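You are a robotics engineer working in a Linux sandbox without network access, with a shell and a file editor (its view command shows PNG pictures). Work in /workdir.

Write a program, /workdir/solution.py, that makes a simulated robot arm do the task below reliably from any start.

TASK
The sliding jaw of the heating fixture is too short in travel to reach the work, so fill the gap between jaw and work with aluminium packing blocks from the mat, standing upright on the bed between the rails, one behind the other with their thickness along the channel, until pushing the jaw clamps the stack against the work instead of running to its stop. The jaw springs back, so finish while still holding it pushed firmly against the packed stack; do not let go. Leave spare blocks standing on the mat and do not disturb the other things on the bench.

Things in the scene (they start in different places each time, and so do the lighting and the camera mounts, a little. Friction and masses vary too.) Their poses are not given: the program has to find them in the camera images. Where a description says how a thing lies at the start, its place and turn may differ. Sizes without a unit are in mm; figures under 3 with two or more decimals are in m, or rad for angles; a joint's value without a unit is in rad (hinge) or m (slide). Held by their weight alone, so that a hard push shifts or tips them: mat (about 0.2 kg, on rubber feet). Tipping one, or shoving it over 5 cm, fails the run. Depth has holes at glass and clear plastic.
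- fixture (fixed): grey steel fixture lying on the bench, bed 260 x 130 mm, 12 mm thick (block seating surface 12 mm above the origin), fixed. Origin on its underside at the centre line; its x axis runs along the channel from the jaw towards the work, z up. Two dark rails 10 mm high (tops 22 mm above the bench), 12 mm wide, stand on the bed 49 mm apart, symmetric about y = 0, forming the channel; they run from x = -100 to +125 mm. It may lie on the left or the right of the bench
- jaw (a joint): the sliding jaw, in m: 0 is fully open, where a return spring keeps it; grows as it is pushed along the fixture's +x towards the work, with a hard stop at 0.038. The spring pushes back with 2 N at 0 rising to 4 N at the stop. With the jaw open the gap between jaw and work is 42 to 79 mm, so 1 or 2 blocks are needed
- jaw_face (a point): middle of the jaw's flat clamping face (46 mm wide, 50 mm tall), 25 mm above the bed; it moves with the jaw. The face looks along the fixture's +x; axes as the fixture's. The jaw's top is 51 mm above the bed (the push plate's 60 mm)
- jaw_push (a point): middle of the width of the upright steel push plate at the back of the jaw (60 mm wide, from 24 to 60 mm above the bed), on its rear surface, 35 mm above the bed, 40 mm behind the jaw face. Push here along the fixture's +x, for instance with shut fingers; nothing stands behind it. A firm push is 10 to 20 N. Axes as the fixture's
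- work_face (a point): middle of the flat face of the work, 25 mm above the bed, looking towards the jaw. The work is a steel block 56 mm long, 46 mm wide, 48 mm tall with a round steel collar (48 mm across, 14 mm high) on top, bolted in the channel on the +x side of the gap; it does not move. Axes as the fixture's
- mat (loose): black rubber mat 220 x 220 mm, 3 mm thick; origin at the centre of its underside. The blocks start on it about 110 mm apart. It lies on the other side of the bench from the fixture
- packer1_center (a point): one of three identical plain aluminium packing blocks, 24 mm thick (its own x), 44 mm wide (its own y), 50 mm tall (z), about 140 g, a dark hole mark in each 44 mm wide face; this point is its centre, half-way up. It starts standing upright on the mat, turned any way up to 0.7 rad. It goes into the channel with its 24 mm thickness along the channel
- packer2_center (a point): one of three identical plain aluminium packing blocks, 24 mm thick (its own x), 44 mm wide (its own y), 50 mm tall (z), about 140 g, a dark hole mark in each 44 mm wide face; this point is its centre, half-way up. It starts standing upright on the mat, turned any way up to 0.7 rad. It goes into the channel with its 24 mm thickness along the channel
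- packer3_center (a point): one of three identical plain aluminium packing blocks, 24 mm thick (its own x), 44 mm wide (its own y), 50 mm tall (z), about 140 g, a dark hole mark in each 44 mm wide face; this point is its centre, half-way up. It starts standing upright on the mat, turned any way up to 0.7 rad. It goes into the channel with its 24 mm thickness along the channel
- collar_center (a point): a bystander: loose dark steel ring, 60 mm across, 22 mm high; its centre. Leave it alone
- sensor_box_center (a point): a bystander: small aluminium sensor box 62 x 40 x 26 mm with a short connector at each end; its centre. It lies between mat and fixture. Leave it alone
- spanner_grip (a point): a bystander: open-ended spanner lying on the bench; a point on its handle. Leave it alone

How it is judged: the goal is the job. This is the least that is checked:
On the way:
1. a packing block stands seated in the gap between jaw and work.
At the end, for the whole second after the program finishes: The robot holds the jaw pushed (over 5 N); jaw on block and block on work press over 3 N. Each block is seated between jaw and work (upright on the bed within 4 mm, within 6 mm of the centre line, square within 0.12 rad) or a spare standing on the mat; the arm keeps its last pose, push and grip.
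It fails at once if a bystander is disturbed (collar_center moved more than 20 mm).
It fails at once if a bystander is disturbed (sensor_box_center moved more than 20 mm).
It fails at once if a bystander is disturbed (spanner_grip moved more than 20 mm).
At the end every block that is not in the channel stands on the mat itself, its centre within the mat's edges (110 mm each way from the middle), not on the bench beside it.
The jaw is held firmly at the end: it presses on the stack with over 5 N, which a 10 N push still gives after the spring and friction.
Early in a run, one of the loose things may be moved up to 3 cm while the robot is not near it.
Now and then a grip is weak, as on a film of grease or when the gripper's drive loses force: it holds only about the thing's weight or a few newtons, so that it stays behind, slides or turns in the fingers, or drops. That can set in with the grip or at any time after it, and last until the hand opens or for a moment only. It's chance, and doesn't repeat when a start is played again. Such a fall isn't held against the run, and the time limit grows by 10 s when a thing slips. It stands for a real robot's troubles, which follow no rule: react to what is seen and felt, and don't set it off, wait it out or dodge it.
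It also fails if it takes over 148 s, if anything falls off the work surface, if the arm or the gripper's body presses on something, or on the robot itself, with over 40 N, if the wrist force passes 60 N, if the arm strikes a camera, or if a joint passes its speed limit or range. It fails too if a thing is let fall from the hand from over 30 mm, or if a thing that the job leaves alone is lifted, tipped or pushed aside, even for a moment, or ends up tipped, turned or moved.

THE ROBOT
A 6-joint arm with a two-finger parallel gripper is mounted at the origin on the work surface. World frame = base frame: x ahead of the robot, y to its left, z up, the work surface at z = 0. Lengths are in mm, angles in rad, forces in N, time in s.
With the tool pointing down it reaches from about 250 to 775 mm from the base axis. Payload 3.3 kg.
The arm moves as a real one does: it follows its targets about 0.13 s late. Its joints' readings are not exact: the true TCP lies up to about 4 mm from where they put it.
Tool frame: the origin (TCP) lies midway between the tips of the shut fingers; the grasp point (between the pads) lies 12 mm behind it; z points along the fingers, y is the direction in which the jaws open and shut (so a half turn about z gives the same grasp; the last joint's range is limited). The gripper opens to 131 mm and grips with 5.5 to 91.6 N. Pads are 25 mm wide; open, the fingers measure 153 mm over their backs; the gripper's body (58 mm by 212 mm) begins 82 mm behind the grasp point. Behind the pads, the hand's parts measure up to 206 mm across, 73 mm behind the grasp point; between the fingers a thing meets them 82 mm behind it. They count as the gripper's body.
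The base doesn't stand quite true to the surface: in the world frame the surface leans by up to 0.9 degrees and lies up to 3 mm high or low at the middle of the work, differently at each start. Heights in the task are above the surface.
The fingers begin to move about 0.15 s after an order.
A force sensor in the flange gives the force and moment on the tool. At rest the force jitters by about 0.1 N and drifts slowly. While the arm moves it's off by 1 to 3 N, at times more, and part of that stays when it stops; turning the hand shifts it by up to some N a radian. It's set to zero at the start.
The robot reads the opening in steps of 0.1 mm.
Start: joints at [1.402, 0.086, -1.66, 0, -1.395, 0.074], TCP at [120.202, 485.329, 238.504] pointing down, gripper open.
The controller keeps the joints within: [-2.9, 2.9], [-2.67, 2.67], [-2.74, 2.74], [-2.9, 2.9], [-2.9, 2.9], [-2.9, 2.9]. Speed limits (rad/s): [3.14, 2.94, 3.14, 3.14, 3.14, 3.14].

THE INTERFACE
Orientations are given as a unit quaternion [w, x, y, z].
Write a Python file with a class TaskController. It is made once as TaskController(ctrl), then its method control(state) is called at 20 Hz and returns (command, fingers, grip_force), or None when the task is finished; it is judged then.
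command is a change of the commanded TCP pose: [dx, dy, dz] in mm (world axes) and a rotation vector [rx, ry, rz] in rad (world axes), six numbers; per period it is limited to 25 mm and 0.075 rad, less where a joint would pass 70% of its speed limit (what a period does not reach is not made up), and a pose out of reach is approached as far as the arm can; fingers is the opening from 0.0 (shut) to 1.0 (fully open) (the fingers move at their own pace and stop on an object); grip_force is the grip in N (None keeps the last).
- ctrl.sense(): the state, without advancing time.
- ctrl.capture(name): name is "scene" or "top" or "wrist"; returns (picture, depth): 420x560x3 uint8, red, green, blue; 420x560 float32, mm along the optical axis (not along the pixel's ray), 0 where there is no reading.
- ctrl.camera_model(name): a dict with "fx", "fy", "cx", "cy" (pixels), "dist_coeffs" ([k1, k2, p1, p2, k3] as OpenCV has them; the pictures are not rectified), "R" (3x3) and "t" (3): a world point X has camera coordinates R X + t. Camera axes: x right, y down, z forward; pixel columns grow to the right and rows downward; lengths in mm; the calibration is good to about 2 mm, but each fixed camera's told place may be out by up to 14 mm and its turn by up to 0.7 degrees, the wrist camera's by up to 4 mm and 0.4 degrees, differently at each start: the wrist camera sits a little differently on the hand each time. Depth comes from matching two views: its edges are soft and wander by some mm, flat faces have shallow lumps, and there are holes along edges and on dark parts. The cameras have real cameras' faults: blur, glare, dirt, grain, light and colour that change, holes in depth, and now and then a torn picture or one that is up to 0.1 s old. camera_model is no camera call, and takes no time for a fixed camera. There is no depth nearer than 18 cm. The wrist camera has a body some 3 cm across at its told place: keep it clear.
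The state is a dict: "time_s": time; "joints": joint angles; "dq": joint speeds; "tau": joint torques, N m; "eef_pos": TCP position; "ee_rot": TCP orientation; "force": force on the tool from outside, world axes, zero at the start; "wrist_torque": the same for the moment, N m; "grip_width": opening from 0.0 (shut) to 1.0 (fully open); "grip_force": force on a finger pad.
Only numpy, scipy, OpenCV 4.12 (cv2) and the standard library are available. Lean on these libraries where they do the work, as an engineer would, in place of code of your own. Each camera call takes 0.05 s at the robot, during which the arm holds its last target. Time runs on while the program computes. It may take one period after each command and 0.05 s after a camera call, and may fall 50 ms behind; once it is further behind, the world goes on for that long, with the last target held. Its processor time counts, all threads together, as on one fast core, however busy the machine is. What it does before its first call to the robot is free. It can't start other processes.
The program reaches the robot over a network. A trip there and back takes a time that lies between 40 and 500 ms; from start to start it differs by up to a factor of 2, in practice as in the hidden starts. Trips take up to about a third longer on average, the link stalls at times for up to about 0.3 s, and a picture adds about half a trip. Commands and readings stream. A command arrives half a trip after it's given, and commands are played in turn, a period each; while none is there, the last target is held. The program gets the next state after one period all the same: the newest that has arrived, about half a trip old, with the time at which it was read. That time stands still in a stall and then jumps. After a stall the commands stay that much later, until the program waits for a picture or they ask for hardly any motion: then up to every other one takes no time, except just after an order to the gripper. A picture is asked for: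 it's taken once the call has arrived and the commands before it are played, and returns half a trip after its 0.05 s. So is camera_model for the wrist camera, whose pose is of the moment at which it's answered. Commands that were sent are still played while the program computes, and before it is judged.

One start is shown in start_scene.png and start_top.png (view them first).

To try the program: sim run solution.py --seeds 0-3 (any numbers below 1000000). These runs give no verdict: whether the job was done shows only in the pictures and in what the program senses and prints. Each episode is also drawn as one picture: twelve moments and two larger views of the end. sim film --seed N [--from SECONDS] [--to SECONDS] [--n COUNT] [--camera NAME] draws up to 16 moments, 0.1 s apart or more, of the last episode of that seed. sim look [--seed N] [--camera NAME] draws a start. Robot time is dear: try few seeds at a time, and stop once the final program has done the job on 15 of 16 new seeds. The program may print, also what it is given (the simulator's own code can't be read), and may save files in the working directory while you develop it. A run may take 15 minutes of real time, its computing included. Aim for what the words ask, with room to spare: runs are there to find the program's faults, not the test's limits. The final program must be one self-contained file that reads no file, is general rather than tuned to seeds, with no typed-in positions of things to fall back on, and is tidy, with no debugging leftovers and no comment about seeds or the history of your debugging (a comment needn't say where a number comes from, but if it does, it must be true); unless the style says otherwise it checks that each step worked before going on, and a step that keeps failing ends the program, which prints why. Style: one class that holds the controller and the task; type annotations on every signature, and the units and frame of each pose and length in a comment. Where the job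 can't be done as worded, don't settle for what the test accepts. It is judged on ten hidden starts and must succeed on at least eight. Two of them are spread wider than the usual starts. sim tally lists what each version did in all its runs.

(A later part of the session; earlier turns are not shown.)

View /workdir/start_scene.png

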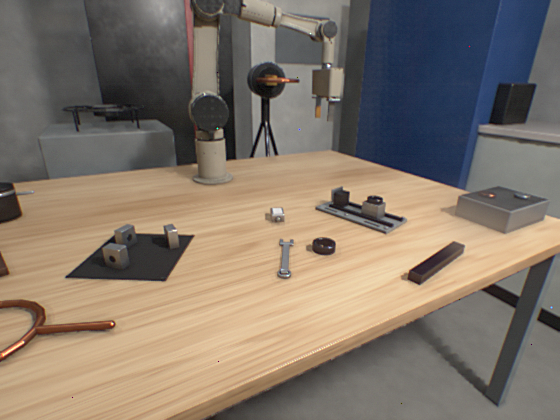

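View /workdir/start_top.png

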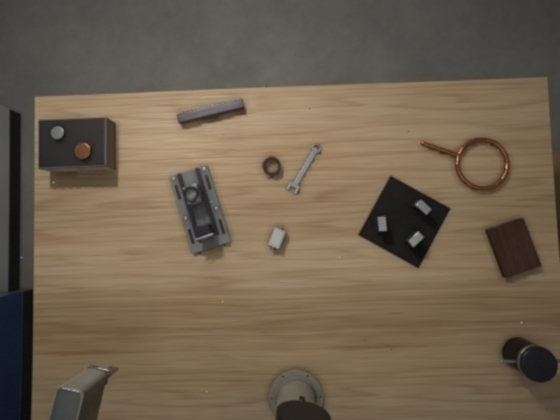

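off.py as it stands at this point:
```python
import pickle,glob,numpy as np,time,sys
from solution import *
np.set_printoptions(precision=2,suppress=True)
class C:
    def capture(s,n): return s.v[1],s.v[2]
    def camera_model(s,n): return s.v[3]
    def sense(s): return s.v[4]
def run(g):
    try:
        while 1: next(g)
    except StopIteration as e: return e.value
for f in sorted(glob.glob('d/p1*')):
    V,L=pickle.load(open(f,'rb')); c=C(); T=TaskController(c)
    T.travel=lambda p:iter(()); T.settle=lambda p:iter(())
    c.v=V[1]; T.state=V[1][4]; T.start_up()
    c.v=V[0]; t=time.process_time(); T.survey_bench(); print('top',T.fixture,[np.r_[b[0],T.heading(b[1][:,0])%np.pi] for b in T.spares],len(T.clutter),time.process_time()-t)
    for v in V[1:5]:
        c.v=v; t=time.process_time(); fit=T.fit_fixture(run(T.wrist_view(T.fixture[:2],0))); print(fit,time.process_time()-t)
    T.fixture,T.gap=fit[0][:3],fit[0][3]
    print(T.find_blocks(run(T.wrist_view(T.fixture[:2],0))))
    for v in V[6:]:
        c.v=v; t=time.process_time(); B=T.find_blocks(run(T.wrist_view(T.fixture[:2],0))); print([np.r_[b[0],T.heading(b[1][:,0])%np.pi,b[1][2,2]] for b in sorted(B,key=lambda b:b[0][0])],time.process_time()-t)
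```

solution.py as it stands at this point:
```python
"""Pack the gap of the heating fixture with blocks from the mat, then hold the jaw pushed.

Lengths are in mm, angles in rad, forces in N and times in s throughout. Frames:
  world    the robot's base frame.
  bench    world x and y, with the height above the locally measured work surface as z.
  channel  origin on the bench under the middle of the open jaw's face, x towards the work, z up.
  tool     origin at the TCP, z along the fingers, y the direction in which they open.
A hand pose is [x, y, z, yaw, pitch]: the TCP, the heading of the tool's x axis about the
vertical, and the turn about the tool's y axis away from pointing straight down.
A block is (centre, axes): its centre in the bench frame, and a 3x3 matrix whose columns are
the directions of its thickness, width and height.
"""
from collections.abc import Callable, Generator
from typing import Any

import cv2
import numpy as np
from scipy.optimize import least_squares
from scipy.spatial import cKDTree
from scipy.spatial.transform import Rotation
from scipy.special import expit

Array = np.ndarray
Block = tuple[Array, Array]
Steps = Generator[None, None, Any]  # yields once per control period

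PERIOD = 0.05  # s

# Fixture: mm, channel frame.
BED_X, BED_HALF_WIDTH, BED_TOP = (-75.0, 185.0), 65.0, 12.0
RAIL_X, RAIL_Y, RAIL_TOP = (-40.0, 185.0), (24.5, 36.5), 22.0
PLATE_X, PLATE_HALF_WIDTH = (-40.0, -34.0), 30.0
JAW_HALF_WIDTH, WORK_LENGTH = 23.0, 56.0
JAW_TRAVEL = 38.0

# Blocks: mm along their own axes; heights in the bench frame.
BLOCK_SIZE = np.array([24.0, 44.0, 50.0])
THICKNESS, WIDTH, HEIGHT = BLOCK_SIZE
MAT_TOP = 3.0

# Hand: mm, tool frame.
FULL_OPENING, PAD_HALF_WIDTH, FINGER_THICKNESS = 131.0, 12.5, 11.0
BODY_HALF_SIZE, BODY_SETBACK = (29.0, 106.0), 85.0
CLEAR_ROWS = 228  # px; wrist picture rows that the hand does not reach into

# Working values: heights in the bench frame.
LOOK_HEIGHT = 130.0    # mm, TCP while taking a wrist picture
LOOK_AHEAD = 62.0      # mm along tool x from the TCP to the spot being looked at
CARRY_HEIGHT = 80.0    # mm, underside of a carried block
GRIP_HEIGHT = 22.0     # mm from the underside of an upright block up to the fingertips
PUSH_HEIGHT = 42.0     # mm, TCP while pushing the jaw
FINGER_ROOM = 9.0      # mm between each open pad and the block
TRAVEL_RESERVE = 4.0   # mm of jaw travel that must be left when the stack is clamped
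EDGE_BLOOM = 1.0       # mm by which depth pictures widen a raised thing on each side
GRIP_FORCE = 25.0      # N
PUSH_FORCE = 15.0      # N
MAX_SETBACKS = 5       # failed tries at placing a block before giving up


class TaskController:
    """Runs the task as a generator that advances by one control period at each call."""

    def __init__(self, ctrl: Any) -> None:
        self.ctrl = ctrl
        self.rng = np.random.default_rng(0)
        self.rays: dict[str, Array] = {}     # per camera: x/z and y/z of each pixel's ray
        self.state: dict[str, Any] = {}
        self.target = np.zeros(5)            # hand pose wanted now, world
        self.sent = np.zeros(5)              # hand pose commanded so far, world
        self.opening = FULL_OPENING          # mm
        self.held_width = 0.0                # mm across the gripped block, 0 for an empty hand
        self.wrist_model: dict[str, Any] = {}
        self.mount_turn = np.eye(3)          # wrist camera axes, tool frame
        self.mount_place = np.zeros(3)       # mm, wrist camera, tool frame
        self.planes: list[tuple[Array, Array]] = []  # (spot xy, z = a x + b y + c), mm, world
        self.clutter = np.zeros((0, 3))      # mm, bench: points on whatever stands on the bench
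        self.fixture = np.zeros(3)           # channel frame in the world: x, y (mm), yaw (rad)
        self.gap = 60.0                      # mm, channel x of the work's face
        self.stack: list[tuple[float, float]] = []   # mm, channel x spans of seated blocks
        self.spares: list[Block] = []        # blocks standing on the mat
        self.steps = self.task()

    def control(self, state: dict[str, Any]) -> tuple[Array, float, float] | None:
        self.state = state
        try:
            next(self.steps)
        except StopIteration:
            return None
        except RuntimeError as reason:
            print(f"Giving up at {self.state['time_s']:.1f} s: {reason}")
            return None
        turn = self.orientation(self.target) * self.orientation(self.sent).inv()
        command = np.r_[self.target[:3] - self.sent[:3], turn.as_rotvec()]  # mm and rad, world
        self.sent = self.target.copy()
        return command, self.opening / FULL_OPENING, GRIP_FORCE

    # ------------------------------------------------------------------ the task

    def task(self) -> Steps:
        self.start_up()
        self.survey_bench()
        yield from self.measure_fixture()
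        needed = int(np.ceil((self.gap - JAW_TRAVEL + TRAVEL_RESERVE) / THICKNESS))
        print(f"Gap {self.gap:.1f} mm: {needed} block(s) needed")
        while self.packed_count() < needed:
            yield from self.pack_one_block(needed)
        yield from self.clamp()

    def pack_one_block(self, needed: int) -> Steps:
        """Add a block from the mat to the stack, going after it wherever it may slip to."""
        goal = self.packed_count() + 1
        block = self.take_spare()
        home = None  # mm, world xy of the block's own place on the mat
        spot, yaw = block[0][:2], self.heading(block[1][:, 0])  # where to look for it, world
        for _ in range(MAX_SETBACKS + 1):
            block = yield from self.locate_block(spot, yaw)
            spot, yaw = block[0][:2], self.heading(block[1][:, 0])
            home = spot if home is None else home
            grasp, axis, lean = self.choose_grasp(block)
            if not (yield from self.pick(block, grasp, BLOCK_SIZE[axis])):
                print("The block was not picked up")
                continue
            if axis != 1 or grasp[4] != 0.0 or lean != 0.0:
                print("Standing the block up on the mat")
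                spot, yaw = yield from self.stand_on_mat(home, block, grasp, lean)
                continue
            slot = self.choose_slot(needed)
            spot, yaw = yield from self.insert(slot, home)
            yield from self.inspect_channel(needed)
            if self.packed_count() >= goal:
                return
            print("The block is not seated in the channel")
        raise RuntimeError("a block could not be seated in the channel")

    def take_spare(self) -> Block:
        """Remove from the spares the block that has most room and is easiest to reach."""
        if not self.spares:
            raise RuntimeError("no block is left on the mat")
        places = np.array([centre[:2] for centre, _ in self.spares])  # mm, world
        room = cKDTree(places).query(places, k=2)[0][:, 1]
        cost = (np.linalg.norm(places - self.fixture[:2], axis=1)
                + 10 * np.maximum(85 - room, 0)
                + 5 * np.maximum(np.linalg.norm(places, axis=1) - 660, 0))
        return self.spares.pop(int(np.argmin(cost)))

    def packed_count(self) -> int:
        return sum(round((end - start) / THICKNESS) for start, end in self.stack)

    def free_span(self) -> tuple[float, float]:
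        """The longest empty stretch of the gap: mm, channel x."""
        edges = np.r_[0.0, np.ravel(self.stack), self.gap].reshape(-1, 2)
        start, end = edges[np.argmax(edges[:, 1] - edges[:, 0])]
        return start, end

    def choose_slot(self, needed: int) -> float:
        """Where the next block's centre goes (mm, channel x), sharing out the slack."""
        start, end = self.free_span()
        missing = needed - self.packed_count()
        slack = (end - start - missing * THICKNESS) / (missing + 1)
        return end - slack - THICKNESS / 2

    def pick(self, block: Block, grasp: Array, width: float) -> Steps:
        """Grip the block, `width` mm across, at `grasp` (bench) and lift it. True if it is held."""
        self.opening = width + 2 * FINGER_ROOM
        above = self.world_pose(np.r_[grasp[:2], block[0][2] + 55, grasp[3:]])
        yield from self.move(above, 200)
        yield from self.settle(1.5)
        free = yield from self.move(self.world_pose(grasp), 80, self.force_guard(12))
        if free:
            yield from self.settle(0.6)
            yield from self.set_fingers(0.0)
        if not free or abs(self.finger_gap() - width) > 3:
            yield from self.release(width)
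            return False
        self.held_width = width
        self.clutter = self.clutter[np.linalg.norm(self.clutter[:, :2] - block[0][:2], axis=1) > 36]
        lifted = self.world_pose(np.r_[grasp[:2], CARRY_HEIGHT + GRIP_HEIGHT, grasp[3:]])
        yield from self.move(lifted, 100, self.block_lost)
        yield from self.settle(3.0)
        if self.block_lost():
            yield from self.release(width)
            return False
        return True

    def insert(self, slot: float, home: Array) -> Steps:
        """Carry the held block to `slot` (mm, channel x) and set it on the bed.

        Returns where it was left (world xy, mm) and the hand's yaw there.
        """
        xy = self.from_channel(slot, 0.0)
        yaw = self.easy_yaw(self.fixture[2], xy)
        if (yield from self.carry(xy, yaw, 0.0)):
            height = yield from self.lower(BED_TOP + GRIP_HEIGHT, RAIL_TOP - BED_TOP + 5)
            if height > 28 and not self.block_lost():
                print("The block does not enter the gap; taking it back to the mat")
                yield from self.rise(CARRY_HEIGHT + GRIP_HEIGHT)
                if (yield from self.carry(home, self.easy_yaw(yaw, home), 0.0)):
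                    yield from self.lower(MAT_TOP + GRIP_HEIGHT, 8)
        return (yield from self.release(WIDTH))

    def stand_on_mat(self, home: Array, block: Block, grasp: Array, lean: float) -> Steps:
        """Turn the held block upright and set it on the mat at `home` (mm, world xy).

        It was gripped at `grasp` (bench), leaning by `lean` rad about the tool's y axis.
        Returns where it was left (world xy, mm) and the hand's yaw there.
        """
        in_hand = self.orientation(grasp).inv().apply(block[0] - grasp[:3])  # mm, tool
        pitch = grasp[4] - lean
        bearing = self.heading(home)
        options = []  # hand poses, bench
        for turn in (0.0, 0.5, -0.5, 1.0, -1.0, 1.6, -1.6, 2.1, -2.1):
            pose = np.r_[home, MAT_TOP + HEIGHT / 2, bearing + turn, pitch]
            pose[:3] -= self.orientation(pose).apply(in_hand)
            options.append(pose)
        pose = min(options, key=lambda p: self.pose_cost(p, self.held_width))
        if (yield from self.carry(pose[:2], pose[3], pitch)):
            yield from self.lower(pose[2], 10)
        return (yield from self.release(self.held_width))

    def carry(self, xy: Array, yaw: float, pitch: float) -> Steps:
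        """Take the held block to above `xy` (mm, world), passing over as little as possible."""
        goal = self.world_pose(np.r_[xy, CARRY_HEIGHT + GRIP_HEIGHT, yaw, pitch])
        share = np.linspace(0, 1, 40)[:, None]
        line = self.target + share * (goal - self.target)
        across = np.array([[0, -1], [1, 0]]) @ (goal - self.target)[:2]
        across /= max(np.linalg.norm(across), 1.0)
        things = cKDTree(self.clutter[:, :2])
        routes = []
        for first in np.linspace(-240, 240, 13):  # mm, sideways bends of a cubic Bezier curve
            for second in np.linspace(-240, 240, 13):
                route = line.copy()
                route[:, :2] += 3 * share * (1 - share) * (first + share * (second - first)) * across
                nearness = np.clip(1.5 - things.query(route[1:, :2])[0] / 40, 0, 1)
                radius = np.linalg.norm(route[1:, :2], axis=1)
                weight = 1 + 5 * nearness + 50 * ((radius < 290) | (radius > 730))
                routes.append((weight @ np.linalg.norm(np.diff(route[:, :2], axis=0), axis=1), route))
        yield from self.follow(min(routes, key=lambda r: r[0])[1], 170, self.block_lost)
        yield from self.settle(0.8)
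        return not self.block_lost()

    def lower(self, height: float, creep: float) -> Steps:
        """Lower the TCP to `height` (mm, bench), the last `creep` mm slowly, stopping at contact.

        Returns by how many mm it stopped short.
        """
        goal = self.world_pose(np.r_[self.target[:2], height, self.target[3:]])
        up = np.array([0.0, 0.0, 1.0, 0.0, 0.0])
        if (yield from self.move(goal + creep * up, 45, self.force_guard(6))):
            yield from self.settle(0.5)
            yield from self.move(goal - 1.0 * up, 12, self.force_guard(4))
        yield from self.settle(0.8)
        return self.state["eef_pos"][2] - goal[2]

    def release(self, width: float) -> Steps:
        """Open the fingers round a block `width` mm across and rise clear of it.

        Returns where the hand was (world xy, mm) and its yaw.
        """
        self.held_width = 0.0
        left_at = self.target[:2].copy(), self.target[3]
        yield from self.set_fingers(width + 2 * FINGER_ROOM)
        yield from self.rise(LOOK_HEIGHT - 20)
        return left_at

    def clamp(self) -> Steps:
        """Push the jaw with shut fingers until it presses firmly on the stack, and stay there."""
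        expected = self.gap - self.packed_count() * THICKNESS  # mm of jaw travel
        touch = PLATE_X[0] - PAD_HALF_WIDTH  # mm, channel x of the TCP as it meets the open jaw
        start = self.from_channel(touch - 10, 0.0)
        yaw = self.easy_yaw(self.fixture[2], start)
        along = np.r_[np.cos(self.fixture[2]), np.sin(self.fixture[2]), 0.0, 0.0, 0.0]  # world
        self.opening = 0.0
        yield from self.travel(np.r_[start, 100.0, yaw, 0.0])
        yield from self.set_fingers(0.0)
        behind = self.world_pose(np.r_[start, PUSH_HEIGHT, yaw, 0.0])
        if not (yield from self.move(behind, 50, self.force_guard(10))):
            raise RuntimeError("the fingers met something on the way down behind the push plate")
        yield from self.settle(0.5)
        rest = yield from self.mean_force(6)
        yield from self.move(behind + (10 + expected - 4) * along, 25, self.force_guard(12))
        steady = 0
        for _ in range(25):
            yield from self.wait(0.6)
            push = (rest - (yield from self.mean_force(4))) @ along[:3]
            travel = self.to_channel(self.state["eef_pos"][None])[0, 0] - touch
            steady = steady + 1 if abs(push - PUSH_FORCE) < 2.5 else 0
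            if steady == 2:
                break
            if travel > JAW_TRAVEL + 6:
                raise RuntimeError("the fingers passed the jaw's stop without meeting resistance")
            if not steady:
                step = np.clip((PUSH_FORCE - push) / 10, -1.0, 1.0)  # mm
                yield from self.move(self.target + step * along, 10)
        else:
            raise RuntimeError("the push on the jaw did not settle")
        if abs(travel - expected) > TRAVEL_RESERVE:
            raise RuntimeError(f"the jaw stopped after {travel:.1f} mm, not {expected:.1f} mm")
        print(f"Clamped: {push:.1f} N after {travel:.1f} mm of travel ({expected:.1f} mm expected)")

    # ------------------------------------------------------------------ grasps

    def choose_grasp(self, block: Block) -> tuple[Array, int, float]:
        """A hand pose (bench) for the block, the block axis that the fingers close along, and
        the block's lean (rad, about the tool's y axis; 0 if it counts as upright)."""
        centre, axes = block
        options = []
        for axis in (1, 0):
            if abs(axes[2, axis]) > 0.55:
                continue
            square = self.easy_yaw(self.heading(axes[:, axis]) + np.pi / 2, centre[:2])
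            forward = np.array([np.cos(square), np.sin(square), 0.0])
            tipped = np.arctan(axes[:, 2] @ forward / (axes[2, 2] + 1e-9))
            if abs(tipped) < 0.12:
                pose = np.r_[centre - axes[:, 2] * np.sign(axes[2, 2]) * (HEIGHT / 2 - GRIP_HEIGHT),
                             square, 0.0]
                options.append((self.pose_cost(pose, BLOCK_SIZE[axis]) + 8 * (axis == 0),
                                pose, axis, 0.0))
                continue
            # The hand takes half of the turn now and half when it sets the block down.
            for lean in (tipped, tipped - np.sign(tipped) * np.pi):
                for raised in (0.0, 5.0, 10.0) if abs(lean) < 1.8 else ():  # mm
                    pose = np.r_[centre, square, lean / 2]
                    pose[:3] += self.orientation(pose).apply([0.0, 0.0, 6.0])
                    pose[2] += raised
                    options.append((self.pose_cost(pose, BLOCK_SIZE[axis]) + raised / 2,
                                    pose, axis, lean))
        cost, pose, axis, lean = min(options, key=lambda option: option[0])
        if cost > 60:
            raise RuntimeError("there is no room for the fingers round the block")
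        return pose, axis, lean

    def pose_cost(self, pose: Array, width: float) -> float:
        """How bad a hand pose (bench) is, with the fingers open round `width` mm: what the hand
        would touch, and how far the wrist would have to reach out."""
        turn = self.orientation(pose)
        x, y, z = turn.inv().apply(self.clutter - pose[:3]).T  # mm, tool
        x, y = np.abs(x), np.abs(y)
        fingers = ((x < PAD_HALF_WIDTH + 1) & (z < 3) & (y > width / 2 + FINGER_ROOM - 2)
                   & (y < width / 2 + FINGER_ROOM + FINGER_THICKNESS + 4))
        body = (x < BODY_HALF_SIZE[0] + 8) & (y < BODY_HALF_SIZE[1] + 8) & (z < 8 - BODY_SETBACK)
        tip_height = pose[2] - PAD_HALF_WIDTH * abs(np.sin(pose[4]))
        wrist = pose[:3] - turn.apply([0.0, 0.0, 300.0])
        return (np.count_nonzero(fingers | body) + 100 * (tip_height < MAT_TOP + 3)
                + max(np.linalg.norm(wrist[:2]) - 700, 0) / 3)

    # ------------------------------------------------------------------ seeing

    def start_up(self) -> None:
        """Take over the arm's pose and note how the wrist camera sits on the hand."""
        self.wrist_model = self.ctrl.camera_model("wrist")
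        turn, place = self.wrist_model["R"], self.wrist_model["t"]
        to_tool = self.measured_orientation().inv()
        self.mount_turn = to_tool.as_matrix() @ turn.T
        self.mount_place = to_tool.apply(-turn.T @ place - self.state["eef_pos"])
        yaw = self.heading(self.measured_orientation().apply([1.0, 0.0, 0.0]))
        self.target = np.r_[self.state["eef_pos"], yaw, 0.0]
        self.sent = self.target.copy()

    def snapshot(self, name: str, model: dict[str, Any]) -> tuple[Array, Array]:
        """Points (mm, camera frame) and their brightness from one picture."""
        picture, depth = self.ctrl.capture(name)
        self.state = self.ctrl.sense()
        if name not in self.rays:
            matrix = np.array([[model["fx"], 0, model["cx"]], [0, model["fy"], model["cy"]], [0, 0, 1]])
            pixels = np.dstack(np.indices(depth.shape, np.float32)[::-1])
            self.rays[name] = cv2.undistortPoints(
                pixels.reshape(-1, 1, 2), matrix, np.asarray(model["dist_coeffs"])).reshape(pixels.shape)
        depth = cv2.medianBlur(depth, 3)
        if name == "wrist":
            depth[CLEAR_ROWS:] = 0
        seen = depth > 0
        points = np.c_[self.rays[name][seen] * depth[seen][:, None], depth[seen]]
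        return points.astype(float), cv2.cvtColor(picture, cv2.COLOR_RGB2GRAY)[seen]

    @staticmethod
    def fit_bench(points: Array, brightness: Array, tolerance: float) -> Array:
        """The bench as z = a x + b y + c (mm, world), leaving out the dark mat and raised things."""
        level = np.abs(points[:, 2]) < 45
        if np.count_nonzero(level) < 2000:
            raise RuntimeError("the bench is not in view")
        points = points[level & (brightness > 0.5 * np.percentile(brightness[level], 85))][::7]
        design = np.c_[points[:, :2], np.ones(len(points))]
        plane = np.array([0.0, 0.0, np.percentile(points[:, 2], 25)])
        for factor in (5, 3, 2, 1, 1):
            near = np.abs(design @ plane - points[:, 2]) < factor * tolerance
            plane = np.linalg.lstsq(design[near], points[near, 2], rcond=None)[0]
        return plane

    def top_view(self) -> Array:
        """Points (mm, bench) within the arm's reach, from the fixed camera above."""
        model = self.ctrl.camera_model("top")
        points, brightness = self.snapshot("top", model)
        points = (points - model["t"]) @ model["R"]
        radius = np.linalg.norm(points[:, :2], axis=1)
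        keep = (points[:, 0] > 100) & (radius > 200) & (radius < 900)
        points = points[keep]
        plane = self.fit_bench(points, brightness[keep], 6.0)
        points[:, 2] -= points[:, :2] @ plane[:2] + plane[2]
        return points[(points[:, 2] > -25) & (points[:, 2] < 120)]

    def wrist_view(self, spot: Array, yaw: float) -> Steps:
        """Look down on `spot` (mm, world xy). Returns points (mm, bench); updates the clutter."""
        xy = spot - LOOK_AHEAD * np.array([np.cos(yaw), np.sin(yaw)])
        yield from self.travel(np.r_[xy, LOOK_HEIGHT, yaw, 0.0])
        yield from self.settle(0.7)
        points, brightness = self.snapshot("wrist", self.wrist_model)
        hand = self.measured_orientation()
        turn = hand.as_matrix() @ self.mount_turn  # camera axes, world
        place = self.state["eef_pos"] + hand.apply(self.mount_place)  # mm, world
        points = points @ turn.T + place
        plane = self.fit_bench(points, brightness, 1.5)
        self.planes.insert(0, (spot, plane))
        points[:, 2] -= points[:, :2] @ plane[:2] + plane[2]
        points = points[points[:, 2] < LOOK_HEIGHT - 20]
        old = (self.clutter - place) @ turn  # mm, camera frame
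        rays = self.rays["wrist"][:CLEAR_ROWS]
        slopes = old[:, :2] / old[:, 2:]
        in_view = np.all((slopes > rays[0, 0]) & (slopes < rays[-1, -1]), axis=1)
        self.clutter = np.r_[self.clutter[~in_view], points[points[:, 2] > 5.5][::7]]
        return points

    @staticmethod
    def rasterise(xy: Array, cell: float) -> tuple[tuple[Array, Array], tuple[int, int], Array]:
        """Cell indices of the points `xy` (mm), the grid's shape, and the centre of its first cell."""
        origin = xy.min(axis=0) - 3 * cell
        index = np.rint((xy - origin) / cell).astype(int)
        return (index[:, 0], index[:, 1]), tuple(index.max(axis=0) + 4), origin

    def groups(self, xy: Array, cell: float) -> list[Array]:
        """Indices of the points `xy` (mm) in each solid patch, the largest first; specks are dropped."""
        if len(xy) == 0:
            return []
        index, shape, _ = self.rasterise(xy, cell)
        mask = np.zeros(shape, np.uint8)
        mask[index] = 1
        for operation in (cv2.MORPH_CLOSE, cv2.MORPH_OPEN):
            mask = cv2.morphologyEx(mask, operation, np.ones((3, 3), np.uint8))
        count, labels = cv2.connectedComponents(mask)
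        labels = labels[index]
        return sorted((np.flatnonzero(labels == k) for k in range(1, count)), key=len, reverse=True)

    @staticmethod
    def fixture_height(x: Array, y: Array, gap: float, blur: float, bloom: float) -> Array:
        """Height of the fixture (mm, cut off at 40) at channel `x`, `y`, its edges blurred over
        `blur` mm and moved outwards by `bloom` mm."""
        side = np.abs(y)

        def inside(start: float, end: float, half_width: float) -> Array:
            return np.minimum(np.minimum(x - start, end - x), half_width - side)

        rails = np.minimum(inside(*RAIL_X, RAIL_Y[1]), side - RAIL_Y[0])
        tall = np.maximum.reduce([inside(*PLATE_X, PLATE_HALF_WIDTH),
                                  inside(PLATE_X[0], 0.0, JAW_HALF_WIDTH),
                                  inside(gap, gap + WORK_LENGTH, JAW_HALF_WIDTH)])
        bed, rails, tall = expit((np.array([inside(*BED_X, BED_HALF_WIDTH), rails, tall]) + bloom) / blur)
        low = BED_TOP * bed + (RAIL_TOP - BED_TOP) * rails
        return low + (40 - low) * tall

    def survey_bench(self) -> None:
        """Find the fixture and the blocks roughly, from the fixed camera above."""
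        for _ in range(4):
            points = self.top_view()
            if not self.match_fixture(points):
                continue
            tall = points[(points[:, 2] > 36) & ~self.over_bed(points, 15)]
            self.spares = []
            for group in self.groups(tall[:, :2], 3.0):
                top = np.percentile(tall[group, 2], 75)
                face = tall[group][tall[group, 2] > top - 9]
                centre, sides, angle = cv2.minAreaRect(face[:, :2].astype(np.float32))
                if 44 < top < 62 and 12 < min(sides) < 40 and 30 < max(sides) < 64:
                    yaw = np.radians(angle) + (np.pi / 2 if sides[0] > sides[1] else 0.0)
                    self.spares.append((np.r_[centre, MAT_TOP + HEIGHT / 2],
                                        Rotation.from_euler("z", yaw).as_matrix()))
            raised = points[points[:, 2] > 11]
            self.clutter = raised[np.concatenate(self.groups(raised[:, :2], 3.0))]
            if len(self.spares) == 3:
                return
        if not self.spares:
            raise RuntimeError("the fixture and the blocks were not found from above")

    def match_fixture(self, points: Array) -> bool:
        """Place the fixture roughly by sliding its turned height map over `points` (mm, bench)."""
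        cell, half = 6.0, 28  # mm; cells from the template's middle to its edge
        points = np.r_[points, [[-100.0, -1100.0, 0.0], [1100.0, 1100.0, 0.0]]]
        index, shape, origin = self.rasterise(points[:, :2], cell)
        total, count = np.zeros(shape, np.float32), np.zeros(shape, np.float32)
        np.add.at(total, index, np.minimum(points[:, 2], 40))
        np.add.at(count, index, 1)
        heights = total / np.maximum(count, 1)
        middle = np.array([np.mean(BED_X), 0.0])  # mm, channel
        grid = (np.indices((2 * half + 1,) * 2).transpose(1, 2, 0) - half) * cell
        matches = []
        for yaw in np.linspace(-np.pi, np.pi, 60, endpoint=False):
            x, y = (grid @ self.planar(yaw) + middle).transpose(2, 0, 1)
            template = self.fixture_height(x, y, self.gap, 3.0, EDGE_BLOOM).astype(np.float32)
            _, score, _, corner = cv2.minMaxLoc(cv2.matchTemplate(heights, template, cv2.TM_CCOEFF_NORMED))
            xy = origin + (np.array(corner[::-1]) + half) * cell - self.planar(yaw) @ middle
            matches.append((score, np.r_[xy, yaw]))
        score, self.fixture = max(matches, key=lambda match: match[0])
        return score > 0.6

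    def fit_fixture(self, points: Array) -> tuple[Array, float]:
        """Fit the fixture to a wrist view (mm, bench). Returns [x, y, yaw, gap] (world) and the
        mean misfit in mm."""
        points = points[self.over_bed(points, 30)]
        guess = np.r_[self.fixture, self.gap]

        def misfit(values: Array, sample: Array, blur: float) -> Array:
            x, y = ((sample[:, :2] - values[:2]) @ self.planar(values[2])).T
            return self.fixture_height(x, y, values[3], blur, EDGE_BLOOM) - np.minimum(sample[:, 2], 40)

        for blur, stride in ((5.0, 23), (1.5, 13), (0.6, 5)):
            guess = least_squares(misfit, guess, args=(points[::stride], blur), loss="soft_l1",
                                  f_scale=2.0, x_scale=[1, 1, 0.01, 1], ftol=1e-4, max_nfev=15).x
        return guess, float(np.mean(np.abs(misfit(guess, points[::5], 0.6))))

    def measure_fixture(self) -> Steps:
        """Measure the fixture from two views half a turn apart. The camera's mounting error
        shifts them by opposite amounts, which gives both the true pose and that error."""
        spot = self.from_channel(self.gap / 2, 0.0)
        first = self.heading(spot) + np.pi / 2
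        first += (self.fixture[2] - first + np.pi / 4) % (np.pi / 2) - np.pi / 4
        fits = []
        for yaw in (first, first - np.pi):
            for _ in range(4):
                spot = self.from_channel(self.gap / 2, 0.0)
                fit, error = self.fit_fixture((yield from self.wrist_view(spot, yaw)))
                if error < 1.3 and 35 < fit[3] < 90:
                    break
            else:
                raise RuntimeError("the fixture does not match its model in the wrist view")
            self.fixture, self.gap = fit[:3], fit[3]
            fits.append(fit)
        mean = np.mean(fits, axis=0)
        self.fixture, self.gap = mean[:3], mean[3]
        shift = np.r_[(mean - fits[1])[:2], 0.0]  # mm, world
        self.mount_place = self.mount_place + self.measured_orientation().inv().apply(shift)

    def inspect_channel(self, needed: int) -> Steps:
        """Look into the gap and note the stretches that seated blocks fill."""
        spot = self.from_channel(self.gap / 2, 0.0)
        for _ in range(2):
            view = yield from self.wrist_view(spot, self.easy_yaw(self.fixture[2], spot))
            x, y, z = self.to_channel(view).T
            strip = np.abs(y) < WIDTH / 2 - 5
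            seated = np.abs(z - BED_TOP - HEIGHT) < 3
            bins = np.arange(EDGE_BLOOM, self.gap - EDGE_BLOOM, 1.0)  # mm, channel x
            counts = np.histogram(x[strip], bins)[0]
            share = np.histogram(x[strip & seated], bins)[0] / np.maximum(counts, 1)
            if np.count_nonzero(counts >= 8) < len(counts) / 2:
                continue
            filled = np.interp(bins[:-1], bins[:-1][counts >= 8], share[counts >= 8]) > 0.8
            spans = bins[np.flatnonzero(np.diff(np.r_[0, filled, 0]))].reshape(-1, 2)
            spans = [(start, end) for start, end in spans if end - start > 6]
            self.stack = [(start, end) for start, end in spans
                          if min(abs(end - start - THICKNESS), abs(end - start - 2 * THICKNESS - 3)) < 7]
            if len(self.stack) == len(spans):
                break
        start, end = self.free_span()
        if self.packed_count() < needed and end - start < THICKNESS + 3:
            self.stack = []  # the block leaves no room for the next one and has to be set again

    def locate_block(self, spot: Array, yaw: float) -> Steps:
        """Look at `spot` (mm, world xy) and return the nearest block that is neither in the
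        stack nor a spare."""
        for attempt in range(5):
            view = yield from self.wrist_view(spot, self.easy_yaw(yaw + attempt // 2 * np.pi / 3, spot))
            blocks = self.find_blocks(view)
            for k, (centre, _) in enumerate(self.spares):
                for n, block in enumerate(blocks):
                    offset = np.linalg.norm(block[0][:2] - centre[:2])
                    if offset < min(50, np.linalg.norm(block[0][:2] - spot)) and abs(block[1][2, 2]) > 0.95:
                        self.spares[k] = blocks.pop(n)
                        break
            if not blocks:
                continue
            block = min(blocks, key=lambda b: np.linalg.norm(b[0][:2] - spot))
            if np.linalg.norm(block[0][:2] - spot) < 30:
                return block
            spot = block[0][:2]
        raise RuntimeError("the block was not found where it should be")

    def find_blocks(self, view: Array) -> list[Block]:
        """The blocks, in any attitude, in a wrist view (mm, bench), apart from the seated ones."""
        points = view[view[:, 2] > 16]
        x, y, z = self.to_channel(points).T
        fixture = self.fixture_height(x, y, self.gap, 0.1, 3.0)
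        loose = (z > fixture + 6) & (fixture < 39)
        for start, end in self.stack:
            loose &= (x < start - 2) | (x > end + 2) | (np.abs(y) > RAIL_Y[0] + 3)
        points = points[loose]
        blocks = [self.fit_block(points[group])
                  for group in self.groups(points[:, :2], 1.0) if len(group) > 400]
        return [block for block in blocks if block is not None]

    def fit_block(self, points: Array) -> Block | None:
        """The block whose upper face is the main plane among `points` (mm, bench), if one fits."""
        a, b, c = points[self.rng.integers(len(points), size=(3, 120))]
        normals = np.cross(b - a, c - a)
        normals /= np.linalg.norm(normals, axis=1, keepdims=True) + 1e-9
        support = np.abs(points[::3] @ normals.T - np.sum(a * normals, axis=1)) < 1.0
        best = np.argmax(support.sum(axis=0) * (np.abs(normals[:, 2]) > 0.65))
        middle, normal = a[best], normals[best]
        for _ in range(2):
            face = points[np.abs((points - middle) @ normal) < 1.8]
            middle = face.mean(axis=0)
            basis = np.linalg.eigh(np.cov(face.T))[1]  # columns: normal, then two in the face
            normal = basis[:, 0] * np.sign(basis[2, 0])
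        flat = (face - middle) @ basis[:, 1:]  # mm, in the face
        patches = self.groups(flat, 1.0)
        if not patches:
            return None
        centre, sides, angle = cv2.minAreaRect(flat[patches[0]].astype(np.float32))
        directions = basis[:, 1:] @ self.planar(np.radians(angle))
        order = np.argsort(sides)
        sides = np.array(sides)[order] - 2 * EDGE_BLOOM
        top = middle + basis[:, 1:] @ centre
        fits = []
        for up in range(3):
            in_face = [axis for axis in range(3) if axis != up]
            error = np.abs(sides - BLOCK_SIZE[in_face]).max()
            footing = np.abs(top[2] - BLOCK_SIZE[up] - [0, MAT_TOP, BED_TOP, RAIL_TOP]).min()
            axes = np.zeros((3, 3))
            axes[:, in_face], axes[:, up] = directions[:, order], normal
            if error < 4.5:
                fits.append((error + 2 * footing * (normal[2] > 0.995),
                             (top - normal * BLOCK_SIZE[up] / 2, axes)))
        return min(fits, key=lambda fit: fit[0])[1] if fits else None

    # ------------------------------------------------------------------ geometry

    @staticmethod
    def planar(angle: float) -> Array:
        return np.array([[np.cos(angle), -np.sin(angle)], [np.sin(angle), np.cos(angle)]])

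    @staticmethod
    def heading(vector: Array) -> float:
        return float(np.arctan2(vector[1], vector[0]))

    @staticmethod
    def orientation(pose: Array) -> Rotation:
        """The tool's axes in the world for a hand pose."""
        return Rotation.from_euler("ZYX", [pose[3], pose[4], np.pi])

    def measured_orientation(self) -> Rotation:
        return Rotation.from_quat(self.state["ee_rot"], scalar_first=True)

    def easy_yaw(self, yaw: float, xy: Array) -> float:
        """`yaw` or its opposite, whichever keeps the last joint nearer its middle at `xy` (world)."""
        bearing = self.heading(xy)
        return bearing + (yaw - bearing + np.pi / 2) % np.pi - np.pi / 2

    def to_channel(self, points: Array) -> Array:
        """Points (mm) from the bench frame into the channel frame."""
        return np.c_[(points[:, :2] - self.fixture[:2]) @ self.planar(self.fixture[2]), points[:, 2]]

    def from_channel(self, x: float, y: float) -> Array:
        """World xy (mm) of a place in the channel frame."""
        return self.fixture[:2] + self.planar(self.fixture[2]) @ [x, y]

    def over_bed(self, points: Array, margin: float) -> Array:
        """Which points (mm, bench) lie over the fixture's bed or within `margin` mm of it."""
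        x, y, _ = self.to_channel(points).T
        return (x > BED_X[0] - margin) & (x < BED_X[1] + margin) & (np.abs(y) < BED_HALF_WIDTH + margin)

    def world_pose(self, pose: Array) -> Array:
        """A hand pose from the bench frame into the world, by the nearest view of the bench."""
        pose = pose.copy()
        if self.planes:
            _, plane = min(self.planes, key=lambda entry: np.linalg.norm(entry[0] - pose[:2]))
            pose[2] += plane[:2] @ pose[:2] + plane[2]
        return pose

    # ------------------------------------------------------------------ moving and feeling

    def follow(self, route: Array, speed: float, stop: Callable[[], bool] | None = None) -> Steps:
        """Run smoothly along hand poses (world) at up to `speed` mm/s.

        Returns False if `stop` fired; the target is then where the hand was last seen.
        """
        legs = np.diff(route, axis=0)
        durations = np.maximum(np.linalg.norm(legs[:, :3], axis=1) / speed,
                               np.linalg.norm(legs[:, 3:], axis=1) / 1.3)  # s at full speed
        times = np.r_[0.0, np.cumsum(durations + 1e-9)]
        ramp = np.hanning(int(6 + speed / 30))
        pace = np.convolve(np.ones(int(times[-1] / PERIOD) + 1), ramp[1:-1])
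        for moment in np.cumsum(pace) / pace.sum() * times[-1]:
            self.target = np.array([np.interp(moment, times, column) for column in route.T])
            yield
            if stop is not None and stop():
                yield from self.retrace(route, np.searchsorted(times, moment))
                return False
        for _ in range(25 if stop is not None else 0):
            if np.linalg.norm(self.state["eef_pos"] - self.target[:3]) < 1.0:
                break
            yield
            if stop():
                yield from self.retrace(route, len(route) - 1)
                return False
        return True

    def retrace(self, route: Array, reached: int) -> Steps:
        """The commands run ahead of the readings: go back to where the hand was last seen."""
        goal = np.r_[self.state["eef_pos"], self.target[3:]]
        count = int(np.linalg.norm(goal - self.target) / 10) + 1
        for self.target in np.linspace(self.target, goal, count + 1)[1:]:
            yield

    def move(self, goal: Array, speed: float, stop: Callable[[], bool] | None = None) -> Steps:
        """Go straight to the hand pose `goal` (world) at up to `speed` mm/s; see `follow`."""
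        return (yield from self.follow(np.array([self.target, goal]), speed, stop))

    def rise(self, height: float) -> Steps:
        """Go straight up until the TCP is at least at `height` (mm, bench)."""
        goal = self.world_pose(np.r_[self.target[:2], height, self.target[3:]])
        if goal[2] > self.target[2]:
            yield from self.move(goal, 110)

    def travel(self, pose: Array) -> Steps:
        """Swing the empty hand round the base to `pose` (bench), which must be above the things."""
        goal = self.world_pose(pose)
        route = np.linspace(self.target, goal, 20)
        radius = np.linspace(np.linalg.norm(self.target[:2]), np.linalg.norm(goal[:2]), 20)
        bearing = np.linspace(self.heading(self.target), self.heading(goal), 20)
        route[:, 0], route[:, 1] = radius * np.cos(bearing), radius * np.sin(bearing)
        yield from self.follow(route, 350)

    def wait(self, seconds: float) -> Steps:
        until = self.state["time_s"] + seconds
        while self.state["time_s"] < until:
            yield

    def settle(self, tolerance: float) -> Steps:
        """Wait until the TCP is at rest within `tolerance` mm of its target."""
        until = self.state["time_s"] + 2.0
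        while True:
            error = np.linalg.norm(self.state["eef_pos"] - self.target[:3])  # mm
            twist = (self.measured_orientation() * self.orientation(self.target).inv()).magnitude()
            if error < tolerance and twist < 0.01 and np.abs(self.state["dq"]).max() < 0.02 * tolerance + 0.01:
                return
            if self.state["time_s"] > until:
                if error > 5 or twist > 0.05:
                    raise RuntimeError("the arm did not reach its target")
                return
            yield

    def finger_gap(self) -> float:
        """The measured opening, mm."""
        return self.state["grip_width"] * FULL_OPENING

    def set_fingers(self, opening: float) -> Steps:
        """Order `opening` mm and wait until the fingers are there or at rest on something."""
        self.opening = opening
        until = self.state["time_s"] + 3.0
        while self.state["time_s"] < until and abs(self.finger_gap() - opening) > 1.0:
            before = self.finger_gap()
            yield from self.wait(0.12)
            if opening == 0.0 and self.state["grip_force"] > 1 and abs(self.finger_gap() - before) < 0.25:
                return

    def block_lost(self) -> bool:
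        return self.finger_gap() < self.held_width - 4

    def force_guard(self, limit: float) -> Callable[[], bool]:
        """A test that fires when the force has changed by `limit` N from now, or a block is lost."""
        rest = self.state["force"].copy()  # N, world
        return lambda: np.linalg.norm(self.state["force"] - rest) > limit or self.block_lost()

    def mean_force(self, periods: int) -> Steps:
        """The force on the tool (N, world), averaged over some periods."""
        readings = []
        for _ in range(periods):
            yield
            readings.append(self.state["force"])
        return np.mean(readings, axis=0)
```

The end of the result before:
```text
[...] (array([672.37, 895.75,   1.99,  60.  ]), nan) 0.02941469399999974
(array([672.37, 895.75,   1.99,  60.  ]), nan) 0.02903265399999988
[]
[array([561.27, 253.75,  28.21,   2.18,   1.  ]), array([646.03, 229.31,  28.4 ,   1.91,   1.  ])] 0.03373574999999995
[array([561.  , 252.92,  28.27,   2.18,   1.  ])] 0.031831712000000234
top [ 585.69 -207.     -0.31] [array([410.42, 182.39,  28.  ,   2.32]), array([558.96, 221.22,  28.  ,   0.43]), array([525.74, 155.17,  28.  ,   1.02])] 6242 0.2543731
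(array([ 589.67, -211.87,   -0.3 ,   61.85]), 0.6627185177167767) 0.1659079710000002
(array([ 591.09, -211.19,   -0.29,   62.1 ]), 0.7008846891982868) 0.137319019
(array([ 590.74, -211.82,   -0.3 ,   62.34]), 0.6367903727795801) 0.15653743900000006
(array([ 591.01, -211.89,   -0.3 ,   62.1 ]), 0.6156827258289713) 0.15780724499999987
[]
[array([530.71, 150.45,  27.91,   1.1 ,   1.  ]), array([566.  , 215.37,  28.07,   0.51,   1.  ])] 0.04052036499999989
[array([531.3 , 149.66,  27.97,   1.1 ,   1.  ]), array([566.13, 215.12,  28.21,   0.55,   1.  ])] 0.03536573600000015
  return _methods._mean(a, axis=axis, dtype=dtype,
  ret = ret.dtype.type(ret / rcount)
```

```bash
cd /workdir; python3 - <<'E'
s=open('solution.py').read()
s=s.replace("""            _, score, _, corner = cv2.minMaxLoc(cv2.matchTemplate(heights, template, cv2.TM_CCOEFF_NORMED))
""","""            misfit, _, corner, _ = cv2.minMaxLoc(cv2.matchTemplate(heights, template, cv2.TM_SQDIFF))
""").replace("matches.append((score, np.r_[xy, yaw]))","matches.append((misfit / np.sum(template ** 2), np.r_[xy, yaw]))").replace("""        score, self.fixture = max(matches, key=lambda match: match[0])
        return score > 0.6""","""        misfit, self.fixture = min(matches, key=lambda match: match[0])
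        return misfit < 0.6""")
open('solution.py','w').write(s)
E
OMP_NUM_THREADS=1 OPENBLAS_NUM_THREADS=1 python3 off.py | grep top
cat > dbg_tail.py <<'E'

import pickle, time as _t, os, traceback
np.set_printoptions(precision=2, suppress=True)
Base = TaskController
def _wrap(name, show=True):
    f = getattr(Base, name)
    def g(self, *a, **k):
        t0 = self.state['time_s']; self.phase.append(name)
        r = yield from f(self, *a, **k)
        self.phase.pop()
        extra = ''
        if name=='inspect_channel':
            x,y,z=self.to_channel(self.lastview).T
            extra=str(np.array(self.stack).ravel())
            for s0,s1 in self.stack:
                k=(x>s0+2)&(x<s1-2)&(z>57)&(abs(y)<40); extra+=' y=%.1f'%np.mean(np.percentile(y[k],[2,98]))
        if name=='measure_fixture': extra=f'{self.fixture} mount {self.mount_place}'
        if name=='locate_block': extra=f'{r[0]} up={r[1][:,2]}'
        elif name=='wrist_view': self.lastview=r
        elif r is not None: extra+=f' -> {r}'
        if show: print(f'[{t0:.1f}-{self.state["time_s"]:.1f}] {name} {extra} w={self.finger_gap():.1f} gf={self.state["grip_force"]:.1f}')
        if name in SHOTS and self.held_width: self.snapshot('wrist',self.wrist_model)
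        return r
    setattr(Base, name, g)
SHOTS=()
for n in ('measure_fixture','locate_block','pick','carry','lower','inspect_channel','clamp'): _wrap(n)
for n in ('wrist_view','release','settle'): _wrap(n,False)
class TaskController(Base):
    def __init__(self, ctrl):
        super().__init__(ctrl); self.log=[]; self.views=[]; self.phase=[]
        cap=ctrl.capture; me=self
        class P:
            def capture(s,n):
                r=cap(n); me.views.append((n,r[0],r[1],ctrl.camera_model(n) if n!='wrist' else me.wrist_model,ctrl.sense(),list(me.phase))); return r
            sense=staticmethod(ctrl.sense); camera_model=staticmethod(ctrl.camera_model)
        self.ctrl=P()
    def control(self, st):
        try: r=super().control(st)
        except Exception: print(traceback.format_exc()); r=None
        self.log.append((st,self.target.copy(),self.opening,'/'.join(self.phase)))
        if r is None:
            fn=f'd/r_{int(_t.time()*1000)%10**9}.pk'; print(fn)
            pickle.dump((self.views,self.log,self.fixture,self.gap),open(fn,'wb'))
        return r
E
cat solution.py dbg_tail.py > dev.py; echo "SHOTS=('pick','carry')" >> dev.py; sim run dev.py --seeds 1-3
```

```text
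top [523.3  124.25   0.1 ] [array([ 627.78, -341.86,   28.  ,    2.76]), array([ 517.92, -210.1 ,   28.  ,    1.06]), array([ 526.27, -319.32,   28.  ,    1.53])] 6078 0.37401320499999996
top [363.69 299.     0.31] [array([473.14, -80.97,  28.  ,   1.05]), array([ 440.29, -162.8 ,   28.  ,    2.17]), array([ 601.35, -107.62,   28.  ,    2.37])] 6492 0.30222404599999986
top [ 513.69 -237.     -0.31] [array([568.63, 257.96,  28.  ,   2.18]), array([655.12, 236.86,  28.  ,   2.01]), array([509.31, 200.44,  28.  ,   0.32])] 7196 0.32676639499999993
top [ 585.69 -207.     -0.31] [array([410.42, 182.39,  28.  ,   2.32]), array([558.96, 221.22,  28.  ,   0.43]), array([525.74, 155.17,  28.  ,   1.02])] 6242 0.28866447500000003
seed 1: ran (46.36 s, 0.46 s of it while the program computed)
  peaks (forces smoothed over 0.04 s; joint_speed as a share of its limit): {'wrist_N': 51.65, 'joint_speed': 0.58}
  printed:
    [0.7-8.8] measure_fixture [377.9  284.43   0.31] mount [  74.12    1.3  -183.51] w=131.0 gf=0.0
    Gap 43.0 mm: 1 block(s) needed
    [8.8-13.1] locate_block [480.73 -98.36  28.02] up=[ 0. -0.  1.] w=131.0 gf=0.0
    [13.1-18.4] pick  -> True w=43.8 gf=25.0
    [19.0-22.6] carry  -> True w=43.8 gf=25.0
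    [23.1-26.7] lower  -> 3.964834222002999 w=43.8 gf=25.0
    [28.5-30.6] inspect_channel [12. 35.] y=0.2 w=62.0 gf=0.0
    Clamped: 13.2 N after 19.3 mm of travel (19.0 mm expected)
    [30.6-44.7] clamp  w=0.5 gf=6.6
    d/r_225382055.pk
seed 2: ran (71.38 s, 0.47 s of it while the program computed)
  peaks (forces smoothed over 0.04 s; joint_speed as a share of its limit): {'wrist_N': 15.49, 'joint_speed': 0.43}
  printed:
    [0.8-10.7] measure_fixture [ 504.52 -242.05   -0.29] mount [  75.02   -2.9  -183.51] w=131.0 gf=0.0
    Gap 66.3 mm: 2 block(s) needed
    [10.7-14.4] locate_block [500.8  195.98  28.22] up=[0. 0. 1.] w=131.0 gf=0.0
    [14.4-19.7] pick  -> True w=43.8 gf=25.0
    [20.3-24.2] carry  -> True w=43.8 gf=25.0
    [24.8-28.6] lower  -> 0.14384267736440037 w=43.8 gf=25.0
    [30.4-32.8] inspect_channel [37. 59.] y=-0.4 w=62.0 gf=0.0
    [32.8-36.6] locate_block [563.71 253.85  28.19] up=[-0.  0.  1.] w=62.0 gf=0.0
    [36.6-41.8] pick  -> True w=44.0 gf=24.9
    [42.3-46.8] carry  -> True w=44.0 gf=24.9
    [47.3-51.2] lower  -> -0.04619563815516514 w=44.0 gf=24.9
    [53.0-55.0] inspect_channel [ 8. 30. 37. 59.] y=-0.2 y=-0.4 w=62.0 gf=0.0
    Clamped: 12.8 N after 18.3 mm of travel (18.3 mm expected)
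    [55.0-69.7] clamp  w=0.5 gf=6.4
    d/r_225400688.pk
seed 3: ran (47.56 s, 0.42 s of it while the program computed)
  peaks (forces smoothed over 0.04 s; joint_speed as a share of its limit): {'wrist_N': 15.52, 'joint_speed': 0.54}
  printed:
    [0.7-9.7] measure_fixture [527.57 130.58   0.05] mount [  72.02   -1.68 -183.51] w=131.0 gf=0.0
    Gap 45.8 mm: 1 block(s) needed
    [9.7-13.9] locate_block [ 520.67 -203.26   27.92] up=[0.01 0.   1.  ] w=131.0 gf=0.0
    [13.9-19.2] pick  -> True w=44.0 gf=24.9
    [19.8-23.2] carry  -> True w=44.0 gf=24.9
    [23.7-27.7] lower  -> 0.22214213382874703 w=44.0 gf=24.8
    [29.4-31.5] inspect_channel [12. 34.] y=0.1 w=62.0 gf=0.0
    Clamped: 13.6 N after 21.8 mm of travel (21.8 mm expected)
    [31.5-45.9] clamp  w=0.5 gf=6.6
    d/r_225380886.pk
seed 1 drawn, picture: /workdir/pics/film_11_1.png
seed 2 drawn, picture: /workdir/pics/film_11_2.png
seed 3 drawn, picture: /workdir/pics/film_11_3.png
3 run
```

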